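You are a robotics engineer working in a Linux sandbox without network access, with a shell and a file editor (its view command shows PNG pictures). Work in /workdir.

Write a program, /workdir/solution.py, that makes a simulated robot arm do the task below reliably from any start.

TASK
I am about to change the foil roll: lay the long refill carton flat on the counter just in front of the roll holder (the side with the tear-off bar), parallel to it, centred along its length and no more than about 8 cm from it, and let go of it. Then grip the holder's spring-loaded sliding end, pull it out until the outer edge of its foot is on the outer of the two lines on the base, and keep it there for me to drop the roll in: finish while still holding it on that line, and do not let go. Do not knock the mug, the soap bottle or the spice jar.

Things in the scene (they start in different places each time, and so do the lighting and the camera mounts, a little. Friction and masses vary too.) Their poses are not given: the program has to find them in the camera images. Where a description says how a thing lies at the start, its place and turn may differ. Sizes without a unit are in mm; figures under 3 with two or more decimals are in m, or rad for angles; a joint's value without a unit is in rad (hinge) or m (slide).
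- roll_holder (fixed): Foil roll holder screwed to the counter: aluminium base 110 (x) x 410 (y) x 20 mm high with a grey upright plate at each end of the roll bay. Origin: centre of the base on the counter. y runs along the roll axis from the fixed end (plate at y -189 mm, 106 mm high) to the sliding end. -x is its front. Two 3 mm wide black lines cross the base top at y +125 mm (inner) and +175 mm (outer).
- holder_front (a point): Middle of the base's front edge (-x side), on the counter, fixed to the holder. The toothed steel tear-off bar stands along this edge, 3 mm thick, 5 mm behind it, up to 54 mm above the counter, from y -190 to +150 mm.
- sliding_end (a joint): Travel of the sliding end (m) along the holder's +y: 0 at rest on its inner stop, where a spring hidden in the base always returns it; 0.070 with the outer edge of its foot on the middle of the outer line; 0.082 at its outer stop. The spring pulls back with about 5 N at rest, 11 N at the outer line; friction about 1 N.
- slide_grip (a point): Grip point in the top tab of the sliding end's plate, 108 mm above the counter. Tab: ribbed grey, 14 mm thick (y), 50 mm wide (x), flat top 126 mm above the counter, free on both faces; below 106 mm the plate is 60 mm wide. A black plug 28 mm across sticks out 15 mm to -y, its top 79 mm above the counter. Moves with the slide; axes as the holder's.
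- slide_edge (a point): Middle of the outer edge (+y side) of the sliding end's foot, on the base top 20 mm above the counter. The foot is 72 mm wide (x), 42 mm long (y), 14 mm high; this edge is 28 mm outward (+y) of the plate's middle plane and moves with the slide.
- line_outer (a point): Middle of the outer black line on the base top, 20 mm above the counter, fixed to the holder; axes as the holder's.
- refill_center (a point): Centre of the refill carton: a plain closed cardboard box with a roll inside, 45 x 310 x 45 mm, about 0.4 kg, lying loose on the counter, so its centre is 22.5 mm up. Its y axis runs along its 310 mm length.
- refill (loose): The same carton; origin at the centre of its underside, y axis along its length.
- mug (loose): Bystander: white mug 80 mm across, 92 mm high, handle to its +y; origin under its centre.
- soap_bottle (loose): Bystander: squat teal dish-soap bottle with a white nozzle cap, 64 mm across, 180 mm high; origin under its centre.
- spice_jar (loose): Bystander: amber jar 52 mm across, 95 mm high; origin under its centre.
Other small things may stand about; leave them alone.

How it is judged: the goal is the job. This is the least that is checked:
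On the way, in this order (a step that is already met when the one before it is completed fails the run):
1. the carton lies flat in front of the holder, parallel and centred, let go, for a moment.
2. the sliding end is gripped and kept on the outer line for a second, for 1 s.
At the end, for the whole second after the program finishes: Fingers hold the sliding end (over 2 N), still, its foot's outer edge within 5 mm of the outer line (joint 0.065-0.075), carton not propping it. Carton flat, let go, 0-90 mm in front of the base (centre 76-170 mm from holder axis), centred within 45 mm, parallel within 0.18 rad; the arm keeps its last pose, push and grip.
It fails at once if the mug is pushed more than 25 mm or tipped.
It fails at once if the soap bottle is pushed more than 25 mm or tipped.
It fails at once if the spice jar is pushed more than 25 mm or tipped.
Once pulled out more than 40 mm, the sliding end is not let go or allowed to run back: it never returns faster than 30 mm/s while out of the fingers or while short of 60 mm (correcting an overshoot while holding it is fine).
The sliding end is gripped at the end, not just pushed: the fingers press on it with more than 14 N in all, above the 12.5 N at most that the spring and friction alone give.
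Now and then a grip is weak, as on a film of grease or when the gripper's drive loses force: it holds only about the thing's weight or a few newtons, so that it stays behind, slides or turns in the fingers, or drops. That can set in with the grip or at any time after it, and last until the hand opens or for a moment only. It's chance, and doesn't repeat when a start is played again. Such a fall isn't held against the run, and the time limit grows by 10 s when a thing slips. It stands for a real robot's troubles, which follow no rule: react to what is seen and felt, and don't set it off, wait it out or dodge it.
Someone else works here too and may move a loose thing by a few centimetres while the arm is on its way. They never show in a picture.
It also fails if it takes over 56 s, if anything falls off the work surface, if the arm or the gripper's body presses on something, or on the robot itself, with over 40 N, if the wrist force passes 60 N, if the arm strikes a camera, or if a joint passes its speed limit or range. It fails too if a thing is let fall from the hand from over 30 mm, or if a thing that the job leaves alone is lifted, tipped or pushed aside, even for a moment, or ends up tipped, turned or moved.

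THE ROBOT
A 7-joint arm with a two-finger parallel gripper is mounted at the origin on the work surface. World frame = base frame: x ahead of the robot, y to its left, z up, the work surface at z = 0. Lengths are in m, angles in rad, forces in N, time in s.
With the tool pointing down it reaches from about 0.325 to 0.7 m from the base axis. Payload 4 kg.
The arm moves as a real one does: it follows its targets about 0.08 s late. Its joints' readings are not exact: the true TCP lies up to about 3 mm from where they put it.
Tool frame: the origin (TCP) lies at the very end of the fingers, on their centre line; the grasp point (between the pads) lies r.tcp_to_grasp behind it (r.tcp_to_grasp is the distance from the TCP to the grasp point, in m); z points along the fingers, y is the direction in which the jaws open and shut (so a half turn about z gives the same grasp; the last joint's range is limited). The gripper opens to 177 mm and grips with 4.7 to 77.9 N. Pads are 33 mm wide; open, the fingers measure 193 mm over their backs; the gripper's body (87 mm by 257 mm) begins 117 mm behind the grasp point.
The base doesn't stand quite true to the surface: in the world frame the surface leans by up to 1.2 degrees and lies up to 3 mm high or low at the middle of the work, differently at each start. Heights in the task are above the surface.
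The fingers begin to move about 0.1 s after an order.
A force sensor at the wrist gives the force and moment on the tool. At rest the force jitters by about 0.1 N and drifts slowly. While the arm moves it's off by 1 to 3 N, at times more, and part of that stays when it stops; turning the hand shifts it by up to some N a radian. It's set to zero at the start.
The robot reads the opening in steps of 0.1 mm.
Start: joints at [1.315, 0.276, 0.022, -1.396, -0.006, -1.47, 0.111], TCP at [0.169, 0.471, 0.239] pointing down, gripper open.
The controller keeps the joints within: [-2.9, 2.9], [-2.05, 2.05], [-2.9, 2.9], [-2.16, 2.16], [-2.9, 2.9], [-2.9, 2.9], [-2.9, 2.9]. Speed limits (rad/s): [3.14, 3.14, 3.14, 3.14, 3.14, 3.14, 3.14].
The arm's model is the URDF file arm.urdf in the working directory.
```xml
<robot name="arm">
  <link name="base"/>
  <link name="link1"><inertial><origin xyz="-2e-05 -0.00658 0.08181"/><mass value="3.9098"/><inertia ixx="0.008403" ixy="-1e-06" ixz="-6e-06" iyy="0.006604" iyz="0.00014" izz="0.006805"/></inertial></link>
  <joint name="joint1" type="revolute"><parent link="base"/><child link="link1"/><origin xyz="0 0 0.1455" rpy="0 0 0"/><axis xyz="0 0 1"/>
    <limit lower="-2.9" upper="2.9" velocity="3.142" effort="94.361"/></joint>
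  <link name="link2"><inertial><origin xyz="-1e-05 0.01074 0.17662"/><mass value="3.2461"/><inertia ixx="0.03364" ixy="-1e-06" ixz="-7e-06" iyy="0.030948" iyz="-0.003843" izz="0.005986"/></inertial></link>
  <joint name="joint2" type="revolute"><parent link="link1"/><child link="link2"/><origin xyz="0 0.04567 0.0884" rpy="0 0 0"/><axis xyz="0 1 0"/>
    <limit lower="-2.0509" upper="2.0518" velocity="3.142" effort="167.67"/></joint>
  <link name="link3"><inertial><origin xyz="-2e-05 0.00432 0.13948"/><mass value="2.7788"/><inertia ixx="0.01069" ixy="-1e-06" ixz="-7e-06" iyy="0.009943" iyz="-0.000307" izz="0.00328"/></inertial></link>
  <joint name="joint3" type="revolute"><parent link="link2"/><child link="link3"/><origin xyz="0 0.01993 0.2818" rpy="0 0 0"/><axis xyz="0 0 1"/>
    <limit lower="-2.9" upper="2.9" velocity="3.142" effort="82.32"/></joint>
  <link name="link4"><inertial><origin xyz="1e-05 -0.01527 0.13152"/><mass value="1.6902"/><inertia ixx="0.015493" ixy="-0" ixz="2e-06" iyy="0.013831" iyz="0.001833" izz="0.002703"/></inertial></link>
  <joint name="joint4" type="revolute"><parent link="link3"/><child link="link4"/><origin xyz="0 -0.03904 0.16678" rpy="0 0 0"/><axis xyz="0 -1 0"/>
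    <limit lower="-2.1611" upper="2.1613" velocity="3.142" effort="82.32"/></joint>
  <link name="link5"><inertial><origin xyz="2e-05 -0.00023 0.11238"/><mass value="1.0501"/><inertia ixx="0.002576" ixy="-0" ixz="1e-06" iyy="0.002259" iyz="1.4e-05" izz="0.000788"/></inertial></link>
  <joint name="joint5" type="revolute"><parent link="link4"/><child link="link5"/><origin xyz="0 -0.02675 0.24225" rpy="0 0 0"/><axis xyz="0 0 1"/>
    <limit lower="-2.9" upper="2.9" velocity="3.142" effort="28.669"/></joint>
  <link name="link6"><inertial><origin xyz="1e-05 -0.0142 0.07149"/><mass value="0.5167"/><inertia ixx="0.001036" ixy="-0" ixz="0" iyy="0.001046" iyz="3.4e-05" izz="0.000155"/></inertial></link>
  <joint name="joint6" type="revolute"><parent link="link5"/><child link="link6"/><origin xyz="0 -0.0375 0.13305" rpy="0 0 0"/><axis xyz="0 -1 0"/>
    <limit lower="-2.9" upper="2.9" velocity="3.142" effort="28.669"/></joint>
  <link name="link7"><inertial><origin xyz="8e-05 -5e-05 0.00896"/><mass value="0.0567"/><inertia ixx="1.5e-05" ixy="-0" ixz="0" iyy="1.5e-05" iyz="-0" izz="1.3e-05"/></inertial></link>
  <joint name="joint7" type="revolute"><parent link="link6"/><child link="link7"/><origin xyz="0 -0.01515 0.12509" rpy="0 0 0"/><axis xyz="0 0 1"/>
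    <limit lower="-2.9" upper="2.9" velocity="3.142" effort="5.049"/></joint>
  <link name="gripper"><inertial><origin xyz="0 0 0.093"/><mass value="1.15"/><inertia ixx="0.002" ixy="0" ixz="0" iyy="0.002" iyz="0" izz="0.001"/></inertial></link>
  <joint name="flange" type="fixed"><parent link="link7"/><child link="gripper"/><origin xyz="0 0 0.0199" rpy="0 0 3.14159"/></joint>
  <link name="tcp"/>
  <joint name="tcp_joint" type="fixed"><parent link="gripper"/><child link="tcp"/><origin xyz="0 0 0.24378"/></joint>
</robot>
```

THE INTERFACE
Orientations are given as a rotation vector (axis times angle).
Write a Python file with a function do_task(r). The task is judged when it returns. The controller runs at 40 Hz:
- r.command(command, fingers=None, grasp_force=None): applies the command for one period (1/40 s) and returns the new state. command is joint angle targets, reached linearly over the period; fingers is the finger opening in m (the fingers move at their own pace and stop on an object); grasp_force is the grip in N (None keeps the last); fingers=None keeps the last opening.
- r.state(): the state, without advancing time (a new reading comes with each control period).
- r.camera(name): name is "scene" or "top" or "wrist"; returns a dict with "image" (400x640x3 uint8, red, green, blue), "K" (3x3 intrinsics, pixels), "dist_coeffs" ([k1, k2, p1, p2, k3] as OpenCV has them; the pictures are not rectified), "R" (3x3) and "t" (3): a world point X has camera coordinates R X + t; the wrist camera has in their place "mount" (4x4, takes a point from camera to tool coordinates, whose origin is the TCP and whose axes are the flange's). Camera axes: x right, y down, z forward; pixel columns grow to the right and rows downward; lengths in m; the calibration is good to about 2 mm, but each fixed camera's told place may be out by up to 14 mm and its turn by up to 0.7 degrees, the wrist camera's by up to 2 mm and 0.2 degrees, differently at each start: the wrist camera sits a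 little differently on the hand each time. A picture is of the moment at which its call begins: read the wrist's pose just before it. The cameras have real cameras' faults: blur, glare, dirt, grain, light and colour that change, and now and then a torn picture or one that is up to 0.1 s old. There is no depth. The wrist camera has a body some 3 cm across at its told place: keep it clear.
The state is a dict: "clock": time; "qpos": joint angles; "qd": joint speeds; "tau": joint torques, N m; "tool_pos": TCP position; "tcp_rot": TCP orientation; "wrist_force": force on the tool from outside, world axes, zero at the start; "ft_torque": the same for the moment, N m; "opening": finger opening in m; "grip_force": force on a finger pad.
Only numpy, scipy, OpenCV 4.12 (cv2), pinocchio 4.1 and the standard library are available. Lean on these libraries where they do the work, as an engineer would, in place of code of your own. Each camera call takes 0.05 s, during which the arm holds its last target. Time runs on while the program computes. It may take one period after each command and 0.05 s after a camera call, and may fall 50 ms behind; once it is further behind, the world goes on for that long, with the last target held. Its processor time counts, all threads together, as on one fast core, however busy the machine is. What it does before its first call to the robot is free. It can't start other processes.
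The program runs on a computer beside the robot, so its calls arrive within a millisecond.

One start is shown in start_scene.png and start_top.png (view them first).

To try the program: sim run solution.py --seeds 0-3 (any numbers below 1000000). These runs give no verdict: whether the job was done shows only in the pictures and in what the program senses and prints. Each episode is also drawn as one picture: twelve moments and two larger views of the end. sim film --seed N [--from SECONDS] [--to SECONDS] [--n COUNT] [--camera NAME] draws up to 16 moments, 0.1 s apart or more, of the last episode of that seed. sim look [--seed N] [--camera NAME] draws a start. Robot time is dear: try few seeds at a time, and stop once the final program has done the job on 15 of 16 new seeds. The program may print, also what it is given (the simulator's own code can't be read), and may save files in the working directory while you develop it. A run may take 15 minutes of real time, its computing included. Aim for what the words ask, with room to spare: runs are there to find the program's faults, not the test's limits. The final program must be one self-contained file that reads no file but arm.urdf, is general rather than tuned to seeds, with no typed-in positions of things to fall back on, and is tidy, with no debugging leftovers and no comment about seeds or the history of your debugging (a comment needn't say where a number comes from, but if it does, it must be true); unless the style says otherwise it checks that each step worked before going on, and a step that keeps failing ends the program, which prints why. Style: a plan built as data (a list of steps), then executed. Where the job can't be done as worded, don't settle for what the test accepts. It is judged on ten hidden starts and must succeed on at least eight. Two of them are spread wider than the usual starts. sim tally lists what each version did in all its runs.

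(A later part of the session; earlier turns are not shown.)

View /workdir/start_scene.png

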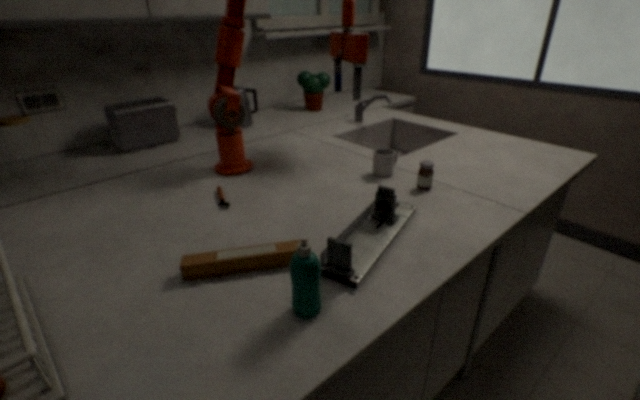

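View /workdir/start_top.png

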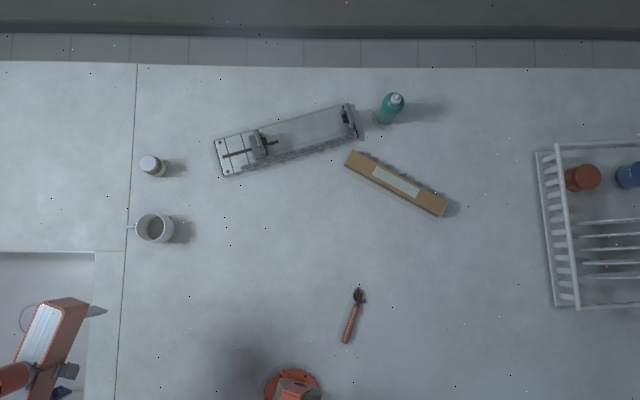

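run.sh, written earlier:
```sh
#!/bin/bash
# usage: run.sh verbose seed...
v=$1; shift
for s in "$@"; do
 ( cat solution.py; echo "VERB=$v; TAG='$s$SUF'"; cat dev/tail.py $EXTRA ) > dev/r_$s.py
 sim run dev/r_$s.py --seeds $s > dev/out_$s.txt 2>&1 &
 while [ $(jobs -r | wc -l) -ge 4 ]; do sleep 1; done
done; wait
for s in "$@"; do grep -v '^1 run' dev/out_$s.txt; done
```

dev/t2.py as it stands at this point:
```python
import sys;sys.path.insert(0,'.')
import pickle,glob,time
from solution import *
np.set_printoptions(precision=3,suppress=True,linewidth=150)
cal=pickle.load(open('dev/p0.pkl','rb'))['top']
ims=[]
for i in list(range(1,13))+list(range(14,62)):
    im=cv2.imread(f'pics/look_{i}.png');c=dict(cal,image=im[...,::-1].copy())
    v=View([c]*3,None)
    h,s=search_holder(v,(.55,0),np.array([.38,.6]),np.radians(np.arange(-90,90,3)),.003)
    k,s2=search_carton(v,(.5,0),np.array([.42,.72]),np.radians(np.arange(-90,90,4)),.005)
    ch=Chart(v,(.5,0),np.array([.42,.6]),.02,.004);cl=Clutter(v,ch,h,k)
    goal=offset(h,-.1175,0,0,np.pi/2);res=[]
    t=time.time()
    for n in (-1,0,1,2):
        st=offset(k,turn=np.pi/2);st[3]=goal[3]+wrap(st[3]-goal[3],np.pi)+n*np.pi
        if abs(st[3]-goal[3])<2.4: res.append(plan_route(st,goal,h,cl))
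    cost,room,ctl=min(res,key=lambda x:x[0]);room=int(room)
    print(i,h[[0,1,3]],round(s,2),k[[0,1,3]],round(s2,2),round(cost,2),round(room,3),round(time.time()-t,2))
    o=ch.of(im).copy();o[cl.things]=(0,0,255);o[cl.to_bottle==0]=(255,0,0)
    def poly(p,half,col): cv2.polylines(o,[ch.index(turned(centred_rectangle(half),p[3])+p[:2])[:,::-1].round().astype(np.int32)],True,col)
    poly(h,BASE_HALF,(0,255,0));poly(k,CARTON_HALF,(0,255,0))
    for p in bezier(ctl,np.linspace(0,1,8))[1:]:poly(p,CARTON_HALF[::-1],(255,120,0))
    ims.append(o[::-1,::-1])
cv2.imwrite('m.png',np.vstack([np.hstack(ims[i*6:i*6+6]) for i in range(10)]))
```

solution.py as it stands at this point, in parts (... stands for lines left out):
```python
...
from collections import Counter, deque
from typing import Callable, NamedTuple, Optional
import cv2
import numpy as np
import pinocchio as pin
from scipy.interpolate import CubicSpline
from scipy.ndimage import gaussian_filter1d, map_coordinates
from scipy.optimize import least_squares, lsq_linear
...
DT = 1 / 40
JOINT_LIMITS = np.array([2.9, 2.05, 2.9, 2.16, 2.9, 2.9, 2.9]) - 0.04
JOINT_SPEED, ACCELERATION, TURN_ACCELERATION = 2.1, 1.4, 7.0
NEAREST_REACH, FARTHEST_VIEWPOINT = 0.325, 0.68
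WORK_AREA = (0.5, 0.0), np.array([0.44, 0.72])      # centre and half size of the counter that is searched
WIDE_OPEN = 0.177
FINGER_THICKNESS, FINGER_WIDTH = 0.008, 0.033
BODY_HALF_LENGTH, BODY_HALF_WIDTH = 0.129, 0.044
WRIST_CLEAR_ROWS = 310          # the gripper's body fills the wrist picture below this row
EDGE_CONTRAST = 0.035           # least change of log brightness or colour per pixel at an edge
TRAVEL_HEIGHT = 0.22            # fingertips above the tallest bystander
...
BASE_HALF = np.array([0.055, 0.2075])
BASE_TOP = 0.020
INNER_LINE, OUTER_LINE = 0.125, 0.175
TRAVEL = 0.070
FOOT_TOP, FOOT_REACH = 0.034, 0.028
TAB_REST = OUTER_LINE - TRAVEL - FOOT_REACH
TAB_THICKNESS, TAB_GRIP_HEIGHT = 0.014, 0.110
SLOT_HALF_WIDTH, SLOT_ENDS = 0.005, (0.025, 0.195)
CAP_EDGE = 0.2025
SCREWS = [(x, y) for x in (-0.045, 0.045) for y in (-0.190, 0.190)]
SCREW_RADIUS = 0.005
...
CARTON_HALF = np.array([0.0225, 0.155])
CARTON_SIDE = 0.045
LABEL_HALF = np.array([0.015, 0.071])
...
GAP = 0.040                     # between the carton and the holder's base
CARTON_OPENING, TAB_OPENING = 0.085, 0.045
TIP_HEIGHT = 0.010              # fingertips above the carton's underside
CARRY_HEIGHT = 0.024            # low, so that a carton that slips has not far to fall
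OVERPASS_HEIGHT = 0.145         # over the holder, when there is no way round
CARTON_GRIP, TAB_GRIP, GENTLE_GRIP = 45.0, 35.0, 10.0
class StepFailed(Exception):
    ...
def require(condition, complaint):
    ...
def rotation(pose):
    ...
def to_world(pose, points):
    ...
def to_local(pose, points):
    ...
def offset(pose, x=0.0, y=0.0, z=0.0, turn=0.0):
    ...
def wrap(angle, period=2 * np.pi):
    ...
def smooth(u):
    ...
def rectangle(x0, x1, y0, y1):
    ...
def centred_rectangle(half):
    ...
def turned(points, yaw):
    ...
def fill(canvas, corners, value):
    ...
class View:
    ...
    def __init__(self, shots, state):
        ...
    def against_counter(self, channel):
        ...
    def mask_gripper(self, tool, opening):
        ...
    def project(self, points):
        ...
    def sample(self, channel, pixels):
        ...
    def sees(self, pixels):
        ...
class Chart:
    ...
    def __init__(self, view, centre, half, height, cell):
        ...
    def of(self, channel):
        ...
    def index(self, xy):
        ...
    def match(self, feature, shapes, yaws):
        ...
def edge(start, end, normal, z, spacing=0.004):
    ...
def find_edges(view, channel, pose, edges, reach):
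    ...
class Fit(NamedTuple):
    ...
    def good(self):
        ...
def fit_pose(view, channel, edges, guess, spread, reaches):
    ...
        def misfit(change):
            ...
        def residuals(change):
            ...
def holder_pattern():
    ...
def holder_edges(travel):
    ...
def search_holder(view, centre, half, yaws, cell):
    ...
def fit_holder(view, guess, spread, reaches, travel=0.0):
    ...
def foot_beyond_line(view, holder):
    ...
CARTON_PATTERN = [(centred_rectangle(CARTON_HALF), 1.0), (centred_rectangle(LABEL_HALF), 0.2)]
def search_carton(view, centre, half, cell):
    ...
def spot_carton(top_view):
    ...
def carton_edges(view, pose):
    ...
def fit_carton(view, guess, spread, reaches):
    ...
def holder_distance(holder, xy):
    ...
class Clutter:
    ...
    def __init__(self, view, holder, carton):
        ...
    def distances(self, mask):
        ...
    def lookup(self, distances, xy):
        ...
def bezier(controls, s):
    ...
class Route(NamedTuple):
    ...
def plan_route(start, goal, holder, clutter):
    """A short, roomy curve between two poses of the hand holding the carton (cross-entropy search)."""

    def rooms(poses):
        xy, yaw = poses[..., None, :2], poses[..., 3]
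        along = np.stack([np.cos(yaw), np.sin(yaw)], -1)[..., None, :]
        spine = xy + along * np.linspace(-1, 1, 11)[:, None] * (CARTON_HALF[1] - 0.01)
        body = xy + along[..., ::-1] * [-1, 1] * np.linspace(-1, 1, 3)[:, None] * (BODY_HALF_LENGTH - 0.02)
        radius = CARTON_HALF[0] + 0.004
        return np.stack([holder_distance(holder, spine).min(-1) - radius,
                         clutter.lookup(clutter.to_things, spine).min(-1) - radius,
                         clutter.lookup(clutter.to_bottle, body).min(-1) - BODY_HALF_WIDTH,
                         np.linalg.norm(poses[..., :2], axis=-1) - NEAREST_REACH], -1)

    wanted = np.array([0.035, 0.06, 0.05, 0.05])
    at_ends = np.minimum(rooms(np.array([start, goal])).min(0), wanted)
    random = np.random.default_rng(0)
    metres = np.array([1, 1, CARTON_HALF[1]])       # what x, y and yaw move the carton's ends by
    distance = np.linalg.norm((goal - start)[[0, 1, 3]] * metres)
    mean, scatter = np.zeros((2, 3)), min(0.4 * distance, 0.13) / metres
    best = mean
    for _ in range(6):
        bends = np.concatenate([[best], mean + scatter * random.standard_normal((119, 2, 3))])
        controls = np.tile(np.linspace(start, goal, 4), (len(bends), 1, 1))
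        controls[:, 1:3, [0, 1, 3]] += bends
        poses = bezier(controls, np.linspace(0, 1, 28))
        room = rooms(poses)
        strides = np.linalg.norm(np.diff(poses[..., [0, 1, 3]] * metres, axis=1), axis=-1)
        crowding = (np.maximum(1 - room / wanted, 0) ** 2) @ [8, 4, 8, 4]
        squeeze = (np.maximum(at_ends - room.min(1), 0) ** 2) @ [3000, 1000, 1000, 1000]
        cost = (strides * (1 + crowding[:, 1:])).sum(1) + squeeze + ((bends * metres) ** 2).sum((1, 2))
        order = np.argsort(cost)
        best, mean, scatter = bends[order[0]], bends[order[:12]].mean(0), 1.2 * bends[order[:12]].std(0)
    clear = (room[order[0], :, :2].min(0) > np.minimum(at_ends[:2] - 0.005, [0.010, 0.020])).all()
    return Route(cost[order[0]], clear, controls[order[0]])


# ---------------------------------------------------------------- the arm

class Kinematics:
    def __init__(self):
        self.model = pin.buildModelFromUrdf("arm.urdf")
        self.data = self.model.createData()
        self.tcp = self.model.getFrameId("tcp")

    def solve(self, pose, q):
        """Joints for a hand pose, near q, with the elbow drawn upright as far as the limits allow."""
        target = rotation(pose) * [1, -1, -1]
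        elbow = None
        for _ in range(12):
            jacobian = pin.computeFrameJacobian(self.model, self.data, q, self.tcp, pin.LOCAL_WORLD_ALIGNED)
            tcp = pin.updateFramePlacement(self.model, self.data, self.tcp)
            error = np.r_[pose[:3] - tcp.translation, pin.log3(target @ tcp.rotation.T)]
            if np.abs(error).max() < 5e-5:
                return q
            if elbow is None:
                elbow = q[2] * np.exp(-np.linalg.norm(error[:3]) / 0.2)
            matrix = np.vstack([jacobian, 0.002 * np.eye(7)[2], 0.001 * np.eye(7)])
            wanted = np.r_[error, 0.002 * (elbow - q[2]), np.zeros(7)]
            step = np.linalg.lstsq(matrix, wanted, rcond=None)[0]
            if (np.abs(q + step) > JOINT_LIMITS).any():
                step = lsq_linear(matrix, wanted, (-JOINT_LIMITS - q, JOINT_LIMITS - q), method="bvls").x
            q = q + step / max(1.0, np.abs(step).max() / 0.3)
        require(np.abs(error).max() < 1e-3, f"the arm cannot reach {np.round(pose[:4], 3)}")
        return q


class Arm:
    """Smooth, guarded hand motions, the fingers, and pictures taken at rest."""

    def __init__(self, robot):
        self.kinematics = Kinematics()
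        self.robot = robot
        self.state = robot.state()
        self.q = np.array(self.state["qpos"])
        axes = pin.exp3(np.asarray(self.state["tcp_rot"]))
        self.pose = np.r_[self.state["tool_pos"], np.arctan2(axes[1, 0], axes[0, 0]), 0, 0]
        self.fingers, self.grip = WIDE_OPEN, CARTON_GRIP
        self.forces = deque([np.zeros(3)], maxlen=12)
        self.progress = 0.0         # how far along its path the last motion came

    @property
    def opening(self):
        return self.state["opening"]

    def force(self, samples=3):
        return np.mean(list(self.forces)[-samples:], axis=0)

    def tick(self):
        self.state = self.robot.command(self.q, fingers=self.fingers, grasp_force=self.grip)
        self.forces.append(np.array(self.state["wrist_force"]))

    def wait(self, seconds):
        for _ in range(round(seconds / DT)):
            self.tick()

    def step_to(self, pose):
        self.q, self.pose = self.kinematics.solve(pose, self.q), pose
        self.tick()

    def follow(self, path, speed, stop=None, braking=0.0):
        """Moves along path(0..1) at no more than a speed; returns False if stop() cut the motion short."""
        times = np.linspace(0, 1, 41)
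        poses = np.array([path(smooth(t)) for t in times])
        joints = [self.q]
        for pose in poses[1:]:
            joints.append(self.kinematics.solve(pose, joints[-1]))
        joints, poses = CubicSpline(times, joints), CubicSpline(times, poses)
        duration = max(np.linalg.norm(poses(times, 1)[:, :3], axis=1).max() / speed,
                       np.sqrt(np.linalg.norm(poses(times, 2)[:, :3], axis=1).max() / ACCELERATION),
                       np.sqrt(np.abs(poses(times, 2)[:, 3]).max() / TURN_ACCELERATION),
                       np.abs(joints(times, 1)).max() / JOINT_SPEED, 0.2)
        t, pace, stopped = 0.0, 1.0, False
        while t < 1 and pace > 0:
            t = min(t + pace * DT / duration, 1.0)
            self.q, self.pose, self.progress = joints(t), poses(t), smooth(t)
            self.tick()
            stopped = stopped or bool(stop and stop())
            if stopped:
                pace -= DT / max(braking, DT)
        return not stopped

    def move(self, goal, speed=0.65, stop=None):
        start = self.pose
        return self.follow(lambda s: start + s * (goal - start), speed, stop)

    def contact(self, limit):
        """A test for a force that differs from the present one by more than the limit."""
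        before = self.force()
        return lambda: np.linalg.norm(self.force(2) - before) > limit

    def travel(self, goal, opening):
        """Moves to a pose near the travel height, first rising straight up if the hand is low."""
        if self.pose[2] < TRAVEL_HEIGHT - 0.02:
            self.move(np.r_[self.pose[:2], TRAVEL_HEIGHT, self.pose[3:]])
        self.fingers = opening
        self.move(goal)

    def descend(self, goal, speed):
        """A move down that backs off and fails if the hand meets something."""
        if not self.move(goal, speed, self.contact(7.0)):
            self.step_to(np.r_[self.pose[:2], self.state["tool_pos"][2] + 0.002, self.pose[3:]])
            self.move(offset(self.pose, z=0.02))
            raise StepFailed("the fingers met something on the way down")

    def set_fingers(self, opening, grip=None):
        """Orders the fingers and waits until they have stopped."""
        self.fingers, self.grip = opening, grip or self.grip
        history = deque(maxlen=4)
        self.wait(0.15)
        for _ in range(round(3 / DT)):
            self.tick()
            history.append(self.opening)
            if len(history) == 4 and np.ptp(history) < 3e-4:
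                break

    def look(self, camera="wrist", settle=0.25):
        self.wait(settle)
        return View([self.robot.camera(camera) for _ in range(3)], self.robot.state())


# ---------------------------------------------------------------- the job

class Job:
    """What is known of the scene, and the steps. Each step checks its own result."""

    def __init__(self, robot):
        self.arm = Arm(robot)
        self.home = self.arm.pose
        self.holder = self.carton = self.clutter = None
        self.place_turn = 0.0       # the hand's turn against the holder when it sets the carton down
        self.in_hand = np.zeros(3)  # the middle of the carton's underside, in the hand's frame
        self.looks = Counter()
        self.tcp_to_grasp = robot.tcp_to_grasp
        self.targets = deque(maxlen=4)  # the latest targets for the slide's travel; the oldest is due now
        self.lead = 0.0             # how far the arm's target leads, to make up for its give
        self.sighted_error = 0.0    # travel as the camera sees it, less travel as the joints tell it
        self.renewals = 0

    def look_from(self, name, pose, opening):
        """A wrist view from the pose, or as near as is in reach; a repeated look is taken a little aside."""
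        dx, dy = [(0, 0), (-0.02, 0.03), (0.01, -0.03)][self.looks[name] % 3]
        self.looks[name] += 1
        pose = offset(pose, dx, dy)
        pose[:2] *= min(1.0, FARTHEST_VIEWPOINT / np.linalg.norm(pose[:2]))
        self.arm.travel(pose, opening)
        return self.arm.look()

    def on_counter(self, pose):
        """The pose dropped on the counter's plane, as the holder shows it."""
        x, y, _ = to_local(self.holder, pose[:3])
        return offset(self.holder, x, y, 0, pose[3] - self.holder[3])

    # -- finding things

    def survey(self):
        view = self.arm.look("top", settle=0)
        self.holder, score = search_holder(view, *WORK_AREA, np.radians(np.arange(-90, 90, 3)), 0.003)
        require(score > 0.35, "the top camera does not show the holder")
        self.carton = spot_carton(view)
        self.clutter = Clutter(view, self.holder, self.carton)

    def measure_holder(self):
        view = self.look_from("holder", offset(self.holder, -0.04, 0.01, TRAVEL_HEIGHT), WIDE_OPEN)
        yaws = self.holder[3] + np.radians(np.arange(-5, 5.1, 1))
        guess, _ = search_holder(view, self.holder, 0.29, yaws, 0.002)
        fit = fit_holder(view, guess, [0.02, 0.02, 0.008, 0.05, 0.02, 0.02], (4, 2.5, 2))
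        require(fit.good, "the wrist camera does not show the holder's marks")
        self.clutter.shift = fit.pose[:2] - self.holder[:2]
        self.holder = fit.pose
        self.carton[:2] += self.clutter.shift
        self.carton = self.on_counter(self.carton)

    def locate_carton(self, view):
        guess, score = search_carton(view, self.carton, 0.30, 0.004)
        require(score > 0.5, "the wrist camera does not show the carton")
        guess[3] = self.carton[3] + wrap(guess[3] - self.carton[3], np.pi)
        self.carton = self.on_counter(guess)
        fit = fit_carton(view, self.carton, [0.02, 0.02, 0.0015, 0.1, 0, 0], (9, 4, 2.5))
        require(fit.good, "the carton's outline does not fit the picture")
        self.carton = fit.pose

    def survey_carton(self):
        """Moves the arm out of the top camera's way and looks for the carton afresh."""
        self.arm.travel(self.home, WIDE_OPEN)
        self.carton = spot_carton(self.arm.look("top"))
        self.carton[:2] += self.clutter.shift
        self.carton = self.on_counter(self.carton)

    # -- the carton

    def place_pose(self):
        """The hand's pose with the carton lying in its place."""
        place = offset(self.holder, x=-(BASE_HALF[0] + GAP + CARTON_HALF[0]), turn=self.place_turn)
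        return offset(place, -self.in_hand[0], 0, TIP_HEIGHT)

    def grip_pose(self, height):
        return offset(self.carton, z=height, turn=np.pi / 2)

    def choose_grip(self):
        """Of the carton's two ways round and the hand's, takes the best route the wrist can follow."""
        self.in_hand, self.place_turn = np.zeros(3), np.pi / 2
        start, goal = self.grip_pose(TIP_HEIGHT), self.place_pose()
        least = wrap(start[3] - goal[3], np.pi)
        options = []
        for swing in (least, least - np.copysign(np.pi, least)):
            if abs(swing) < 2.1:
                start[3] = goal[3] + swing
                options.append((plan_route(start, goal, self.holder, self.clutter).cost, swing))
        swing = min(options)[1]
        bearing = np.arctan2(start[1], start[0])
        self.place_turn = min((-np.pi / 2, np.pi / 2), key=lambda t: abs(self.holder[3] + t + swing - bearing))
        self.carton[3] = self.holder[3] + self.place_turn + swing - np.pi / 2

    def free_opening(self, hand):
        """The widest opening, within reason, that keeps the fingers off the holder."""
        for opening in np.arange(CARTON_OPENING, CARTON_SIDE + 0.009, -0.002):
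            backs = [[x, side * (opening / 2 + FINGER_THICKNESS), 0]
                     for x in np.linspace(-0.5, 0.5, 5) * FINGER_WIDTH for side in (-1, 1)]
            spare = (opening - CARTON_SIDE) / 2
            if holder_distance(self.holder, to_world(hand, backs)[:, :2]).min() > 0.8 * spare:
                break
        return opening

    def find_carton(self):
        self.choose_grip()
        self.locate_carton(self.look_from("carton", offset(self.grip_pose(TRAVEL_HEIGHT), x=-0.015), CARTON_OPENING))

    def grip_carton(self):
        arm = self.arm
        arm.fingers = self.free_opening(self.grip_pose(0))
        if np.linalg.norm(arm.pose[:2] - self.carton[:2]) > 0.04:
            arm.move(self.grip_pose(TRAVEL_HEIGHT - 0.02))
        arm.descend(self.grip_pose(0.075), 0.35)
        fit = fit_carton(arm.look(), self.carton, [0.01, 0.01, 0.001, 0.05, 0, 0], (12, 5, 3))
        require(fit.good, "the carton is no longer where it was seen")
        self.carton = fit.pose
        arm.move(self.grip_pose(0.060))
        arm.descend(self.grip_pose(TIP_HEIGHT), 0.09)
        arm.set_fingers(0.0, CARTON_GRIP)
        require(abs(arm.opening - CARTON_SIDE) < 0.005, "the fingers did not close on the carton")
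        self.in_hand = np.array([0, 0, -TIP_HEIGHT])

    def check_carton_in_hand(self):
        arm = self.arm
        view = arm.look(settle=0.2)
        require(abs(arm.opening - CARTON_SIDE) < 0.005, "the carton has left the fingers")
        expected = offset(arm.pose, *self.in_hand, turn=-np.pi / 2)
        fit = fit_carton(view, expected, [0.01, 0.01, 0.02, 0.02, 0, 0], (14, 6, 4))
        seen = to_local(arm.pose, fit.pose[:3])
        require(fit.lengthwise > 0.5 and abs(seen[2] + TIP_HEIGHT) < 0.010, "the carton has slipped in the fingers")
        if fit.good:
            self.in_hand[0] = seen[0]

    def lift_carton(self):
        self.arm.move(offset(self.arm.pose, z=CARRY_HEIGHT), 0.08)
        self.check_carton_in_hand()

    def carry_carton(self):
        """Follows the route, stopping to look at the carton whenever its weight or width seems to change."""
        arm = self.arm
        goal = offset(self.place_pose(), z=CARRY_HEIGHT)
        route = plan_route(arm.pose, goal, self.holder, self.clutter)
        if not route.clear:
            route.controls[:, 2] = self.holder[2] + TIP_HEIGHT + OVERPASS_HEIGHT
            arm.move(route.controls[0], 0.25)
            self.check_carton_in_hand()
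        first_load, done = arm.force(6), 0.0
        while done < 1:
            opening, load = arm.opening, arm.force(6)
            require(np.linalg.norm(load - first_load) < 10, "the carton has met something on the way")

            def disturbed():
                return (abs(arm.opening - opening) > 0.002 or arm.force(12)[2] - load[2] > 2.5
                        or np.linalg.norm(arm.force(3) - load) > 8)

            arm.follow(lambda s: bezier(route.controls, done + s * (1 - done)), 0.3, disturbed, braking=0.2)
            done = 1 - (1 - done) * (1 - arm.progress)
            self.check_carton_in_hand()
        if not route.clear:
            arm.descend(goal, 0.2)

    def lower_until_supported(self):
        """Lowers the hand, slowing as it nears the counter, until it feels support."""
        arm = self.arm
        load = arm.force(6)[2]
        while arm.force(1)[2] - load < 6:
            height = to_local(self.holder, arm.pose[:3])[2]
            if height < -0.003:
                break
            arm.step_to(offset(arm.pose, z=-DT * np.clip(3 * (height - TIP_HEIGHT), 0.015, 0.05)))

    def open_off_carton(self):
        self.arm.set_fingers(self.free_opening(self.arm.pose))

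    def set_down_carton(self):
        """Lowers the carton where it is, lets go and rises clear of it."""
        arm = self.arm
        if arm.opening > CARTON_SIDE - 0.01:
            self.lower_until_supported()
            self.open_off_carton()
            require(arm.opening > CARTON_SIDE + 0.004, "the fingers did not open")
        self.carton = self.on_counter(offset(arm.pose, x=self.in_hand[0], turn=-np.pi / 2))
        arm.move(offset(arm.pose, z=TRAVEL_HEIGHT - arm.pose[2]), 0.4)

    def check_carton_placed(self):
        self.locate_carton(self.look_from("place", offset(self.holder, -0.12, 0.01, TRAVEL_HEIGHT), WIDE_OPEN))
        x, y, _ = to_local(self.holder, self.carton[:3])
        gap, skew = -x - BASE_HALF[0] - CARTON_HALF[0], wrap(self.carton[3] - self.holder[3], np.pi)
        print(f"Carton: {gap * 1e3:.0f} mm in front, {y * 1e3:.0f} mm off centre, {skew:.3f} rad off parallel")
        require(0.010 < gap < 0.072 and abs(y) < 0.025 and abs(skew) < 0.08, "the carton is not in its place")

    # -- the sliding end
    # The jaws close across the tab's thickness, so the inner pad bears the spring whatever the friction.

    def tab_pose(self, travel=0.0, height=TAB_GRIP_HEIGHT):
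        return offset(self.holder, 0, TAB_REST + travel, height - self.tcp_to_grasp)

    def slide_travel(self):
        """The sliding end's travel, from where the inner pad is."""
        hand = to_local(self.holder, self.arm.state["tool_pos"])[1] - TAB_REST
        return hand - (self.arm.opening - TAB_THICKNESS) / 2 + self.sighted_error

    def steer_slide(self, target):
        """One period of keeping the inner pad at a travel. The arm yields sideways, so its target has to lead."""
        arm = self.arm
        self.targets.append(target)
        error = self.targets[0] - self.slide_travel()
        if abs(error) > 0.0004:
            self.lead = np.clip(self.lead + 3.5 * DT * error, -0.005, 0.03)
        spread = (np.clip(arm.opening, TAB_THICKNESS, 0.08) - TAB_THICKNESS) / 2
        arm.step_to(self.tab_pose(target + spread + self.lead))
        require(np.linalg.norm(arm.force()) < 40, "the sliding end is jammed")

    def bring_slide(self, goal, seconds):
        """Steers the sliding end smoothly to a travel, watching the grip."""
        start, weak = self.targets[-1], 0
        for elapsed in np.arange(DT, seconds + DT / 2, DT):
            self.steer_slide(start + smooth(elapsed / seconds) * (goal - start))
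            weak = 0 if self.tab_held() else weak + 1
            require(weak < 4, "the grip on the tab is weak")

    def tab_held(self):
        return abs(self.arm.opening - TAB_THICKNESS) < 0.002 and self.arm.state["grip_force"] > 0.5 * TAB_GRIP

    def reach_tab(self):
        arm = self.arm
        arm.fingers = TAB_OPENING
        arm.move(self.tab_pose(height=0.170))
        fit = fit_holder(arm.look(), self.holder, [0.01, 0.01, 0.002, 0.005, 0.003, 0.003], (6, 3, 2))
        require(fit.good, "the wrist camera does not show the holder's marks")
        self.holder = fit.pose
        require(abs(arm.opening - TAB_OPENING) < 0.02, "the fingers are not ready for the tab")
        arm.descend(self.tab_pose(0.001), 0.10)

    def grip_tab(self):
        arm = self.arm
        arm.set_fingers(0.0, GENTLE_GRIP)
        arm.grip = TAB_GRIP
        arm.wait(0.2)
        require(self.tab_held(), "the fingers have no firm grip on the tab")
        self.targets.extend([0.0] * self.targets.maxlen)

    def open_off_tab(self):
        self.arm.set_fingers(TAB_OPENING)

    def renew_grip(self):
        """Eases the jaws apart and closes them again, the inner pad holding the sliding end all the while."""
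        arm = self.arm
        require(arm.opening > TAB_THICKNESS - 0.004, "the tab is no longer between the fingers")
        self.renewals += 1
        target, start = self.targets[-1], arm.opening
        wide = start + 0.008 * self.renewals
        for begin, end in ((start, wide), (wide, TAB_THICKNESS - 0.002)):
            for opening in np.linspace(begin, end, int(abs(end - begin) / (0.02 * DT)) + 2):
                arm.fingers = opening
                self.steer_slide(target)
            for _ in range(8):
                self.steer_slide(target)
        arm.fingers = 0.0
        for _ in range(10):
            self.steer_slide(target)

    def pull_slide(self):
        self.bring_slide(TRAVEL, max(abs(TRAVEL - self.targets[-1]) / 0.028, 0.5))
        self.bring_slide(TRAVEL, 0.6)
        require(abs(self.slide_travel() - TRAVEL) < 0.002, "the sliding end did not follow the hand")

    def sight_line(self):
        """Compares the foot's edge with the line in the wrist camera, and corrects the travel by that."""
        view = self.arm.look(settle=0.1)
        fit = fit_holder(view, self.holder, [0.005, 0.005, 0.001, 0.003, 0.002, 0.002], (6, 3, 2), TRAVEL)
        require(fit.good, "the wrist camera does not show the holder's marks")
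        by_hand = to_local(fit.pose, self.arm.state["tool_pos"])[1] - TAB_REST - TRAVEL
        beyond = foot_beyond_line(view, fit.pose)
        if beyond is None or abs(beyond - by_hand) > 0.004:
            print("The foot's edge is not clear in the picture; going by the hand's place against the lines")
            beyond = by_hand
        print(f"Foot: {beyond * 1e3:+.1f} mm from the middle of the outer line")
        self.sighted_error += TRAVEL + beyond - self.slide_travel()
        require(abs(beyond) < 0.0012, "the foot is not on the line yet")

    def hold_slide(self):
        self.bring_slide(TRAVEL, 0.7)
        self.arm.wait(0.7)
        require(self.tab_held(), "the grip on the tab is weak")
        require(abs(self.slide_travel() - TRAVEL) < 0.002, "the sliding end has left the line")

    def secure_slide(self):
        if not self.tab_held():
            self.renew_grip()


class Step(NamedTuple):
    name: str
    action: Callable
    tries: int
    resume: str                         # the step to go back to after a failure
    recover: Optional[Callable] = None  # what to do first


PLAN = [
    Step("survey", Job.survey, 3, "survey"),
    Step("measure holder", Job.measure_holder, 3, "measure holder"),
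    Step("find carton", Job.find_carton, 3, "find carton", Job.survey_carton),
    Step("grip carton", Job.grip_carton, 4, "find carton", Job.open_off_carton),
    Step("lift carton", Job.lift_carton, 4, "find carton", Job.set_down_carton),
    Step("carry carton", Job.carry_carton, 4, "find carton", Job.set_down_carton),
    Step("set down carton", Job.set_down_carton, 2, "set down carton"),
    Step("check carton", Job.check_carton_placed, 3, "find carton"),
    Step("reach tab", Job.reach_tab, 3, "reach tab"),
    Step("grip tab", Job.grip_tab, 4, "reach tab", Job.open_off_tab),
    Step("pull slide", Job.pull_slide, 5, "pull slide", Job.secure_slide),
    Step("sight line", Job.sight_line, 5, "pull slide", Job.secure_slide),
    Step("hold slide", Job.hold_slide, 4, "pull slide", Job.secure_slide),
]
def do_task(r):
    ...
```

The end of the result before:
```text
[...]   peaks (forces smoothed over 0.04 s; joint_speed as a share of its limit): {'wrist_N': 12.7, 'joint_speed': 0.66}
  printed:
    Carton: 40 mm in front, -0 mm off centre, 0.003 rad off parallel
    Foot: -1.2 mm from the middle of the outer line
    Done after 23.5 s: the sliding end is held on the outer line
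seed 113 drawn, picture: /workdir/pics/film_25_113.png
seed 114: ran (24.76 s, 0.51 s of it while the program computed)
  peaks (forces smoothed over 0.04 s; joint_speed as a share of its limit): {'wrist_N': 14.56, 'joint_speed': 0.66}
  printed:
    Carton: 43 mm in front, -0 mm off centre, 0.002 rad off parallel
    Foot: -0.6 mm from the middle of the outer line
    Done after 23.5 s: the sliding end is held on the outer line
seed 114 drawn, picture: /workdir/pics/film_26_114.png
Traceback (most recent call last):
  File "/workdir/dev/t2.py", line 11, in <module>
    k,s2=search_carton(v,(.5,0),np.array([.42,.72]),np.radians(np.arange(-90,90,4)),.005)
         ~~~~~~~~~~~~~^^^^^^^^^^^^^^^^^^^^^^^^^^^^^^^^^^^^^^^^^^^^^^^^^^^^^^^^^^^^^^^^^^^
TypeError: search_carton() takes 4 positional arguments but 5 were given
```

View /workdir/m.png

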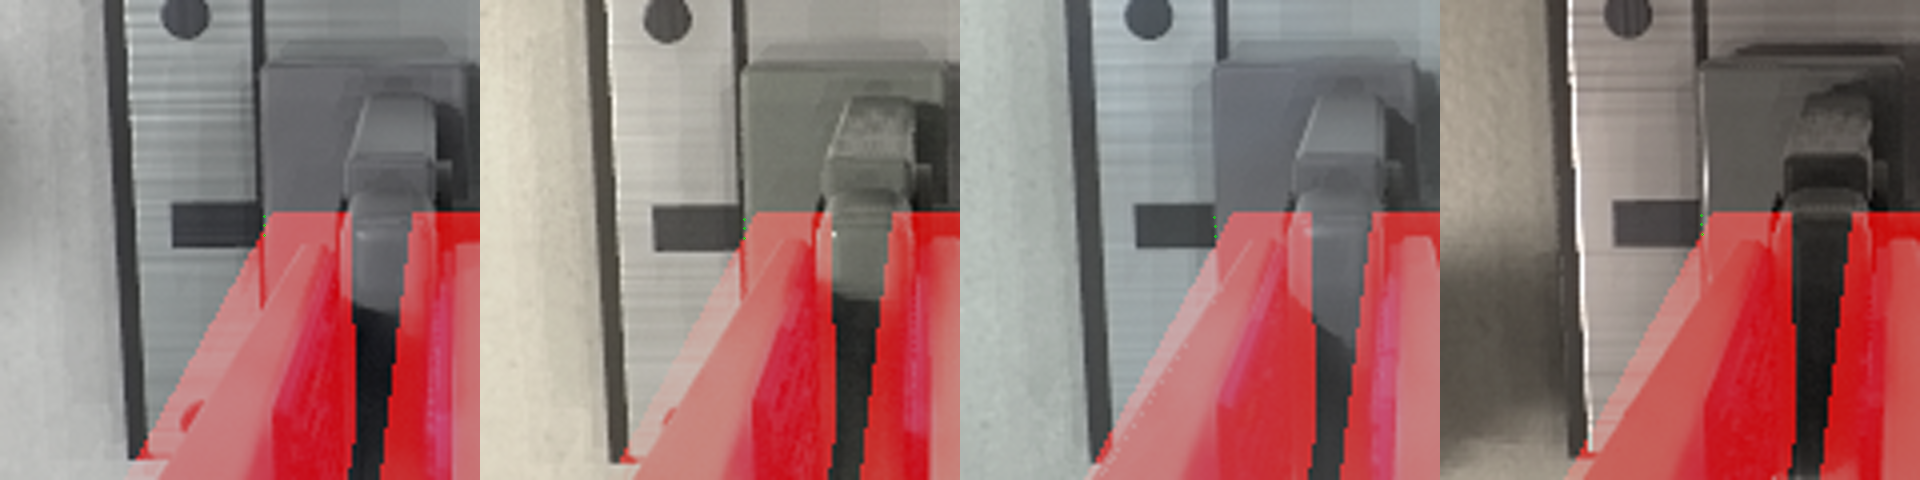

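```bash
cd /workdir; sed -i 's/k,s2=search_carton(.*/k,s2=search_carton(v,*WORK_AREA,.005)/; s/ch=Chart(v,(.5,0),np.array(\[.42,.6\]),.02,.004);cl=Clutter(v,ch,h,k)/cl=Clutter(v,h,k);ch=cl.chart/; s/ims.append(o\[::-1,::-1\])/ims.append(o[::-1,::-1][:,40:-20])/' dev/t2.py;python3 dev/t2.py | awk '{print $1,$(NF-2),$(NF-1),$NF}' | paste - - - - - - 
python3 - <<'E'
import pickle,glob,numpy as np
for f in sorted(glob.glob('dev/log_1??.pkl')):
    L=pickle.load(open(f,'rb'));T=L['ticks'];st=dict(L['steps'])
    a=T[(T[:,0]>st['lift carton'])&(T[:,0]<st['set down carton'])];b=T[T[:,0]>st['pull slide']]
    h=L['holder']
    print(f,a[:,15].min().round(1),b[:,15].min().round(1),b[:,14].max().round(4),'nviews',len(L['views']),'minagree',min(min(x[4]) for x in L['fits']))
E
cat > dev/x_fault.py <<'E'
class _F:
    """Injects a fault into the gripper commands, lasting until the hand is told to open."""
    def __init__(s,r): s.r=r;s.tcp_to_grasp=r.tcp_to_grasp;s.state=r.state;s.camera=r.camera;s.on=None
    def command(s,q,fingers=None,grasp_force=None):
        st=s.r.state();name,t0=_LOG['steps'][-1]
        step,delay,kind=FAULT[TAG]
        if s.on is None and name==step and st['clock']>t0+delay: s.on=True;s.t=st['clock'];print('   inject',kind,s.t)
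        if s.on and fingers>st['opening']+0.002: s.on=False;print('   cleared',st['clock'])
        if s.on:
            if kind=='force': grasp_force=4.7
            if kind=='loose': fingers=0.0455
        return s.r.command(q,fingers=fingers,grasp_force=grasp_force)
FAULT={'120':('pull slide',2.0,'force'),'121':('carry carton',1.5,'loose'),'122':('lift carton',0,'loose'),'123':('hold slide',0.3,'force')}
_do2=do_task
def do_task(r): _do2(_F(r))
E
EXTRA=dev/x_fault.py dev/run.sh 0 120 121 122 123
```

View /workdir/m.png

```text
1 0.56 1 0.07	2 0.49 1 0.06	3 1.02 1 0.07	4 0.63 1 0.07	5 0.5 1 0.07	6 0.91 1 0.07
7 0.63 1 0.07	8 0.43 1 0.04	9 0.46 1 0.03	10 0.49 1 0.08	11 0.58 1 0.03	12 0.37 1 0.03
14 0.86 1 0.05	15 0.89 1 0.06	16 0.5 1 0.03	17 0.47 1 0.06	18 0.66 1 0.03	19 0.55 1 0.03
20 0.65 1 0.07	21 0.59 1 0.07	22 0.58 1 0.06	23 1.75 1 0.03	24 0.34 1 0.06	25 0.72 1 0.03
26 0.38 1 0.03	27 0.76 1 0.06	28 0.23 1 0.03	29 0.4 1 0.06	30 1.57 1 0.06	31 0.56 1 0.03
32 0.29 1 0.06	33 0.54 1 0.06	34 0.65 1 0.03	35 0.57 1 0.03	36 0.42 1 0.06	37 0.44 1 0.06
38 0.95 1 0.06	39 0.44 1 0.06	40 0.64 1 0.07	41 0.2 1 0.04	42 0.54 1 0.07	43 0.34 1 0.03
44 0.77 1 0.07	45 0.28 1 0.04	46 0.25 1 0.04	47 0.31 1 0.04	48 0.54 1 0.07	49 0.53 1 0.03
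50 0.26 1 0.07	51 0.52 1 0.07	52 0.33 1 0.07	53 0.5 1 0.04	54 0.28 1 0.04	55 0.35 1 0.07
56 0.37 1 0.07	57 0.54 1 0.03	58 0.38 1 0.07	59 0.49 1 0.07	60 1.87 1 0.04	61 0.7 1 0.04
dev/log_100.pkl 45.0 35.0 0.0141 nviews 9 minagree 0.88
dev/log_101.pkl 45.0 35.0 0.0139 nviews 9 minagree 0.94
dev/log_102.pkl 45.0 35.0 0.0141 nviews 9 minagree 0.76
dev/log_103.pkl 44.9 35.0 0.0141 nviews 9 minagree 1.0
dev/log_104.pkl 45.0 35.0 0.0141 nviews 9 minagree 0.81
dev/log_105.pkl 45.0 35.0 0.0141 nviews 11 minagree 0.0
dev/log_106.pkl 45.0 35.0 0.0141 nviews 9 minagree 0.96
dev/log_107.pkl 45.0 35.0 0.0139 nviews 9 minagree 0.96
dev/log_108.pkl 45.0 35.0 0.0141 nviews 9 minagree 1.0
dev/log_109.pkl 45.0 35.5 0.0141 nviews 10 minagree 0.94
dev/log_110.pkl 39.8 35.0 0.0141 nviews 9 minagree 1.0
dev/log_111.pkl 45.0 35.0 0.0139 nviews 9 minagree 0.96
dev/log_112.pkl 44.9 35.5 0.0141 nviews 10 minagree 1.0
dev/log_113.pkl 45.0 35.0 0.0141 nviews 9 minagree 0.95
dev/log_114.pkl 45.0 35.0 0.0139 nviews 9 minagree 0.81
seed 120: ran (37.39 s, 0.47 s of it while the program computed)
  peaks (forces smoothed over 0.04 s; joint_speed as a share of its limit): {'wrist_N': 14.18, 'joint_speed': 0.66}
  printed:
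    Carton: 41 mm in front, 5 mm off centre, 0.003 rad off parallel
       inject force 21.5667
    21.7 s: 'pull slide' failed: the grip on the tab is weak
    24.1 s: 'pull slide' failed: the grip on the tab is weak
       cleared 24.2167
    Foot: +0.7 mm from the middle of the outer line
    Done after 36.1 s: the sliding end is held on the outer line
seed 120 drawn, picture: /workdir/pics/film_27_120.png
seed 121: ran (37.94 s, 0.57 s of it while the program computed)
  peaks (forces smoothed over 0.04 s; joint_speed as a share of its limit): {'wrist_N': 13.05, 'joint_speed': 0.67}; upsets: ['refill was moved 15 mm at 4.9 s']
  printed:
    5.9 s: 'grip carton' failed: the carton is no longer where it was seen
       inject loose 13.6917
    14.1 s: 'carry carton' failed: the carton has slipped in the fingers
       cleared 14.1667
    Carton: 41 mm in front, -0 mm off centre, -0.000 rad off parallel
    Foot: -2.2 mm from the middle of the outer line
    33.9 s: 'sight line' failed: the foot is not on the line yet
    Foot: -0.1 mm from the middle of the outer line
    Done after 36.6 s: the sliding end is held on the outer line
seed 121 drawn, picture: /workdir/pics/film_29_121.png
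seed 122: stopped at 13.53 s: the force at the wrist passed 60 N (13.53 s, 0.43 s of it while the program computed)
  peaks (forces smoothed over 0.04 s; joint_speed as a share of its limit): {'wrist_N': 60.2, 'joint_speed': 0.44}; upsets: ['refill was moved 25 mm at 4.5 s']
  printed:
    5.5 s: 'grip carton' failed: the carton is no longer where it was seen
       inject loose 10.8583
    11.8 s: 'lift carton' failed: the carton has slipped in the fingers
       cleared 13.1333
seed 122 drawn, picture: /workdir/pics/film_28_122.png
seed 123: ran (37.73 s, 0.41 s of it while the program computed)
  peaks (forces smoothed over 0.04 s; joint_speed as a share of its limit): {'wrist_N': 13.78, 'joint_speed': 0.66}; upsets: ['refill was moved 18 mm at 3.7 s']
  printed:
    Carton: 43 mm in front, -0 mm off centre, 0.004 rad off parallel
    Foot: +0.7 mm from the middle of the outer line
       inject force 22.0333
    22.1 s: 'hold slide' failed: the grip on the tab is weak
    24.6 s: 'pull slide' failed: the grip on the tab is weak
       cleared 24.7083
    Foot: +0.3 mm from the middle of the outer line
    Done after 36.4 s: the sliding end is held on the outer line
seed 123 drawn, picture: /workdir/pics/film_30_123.png
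```

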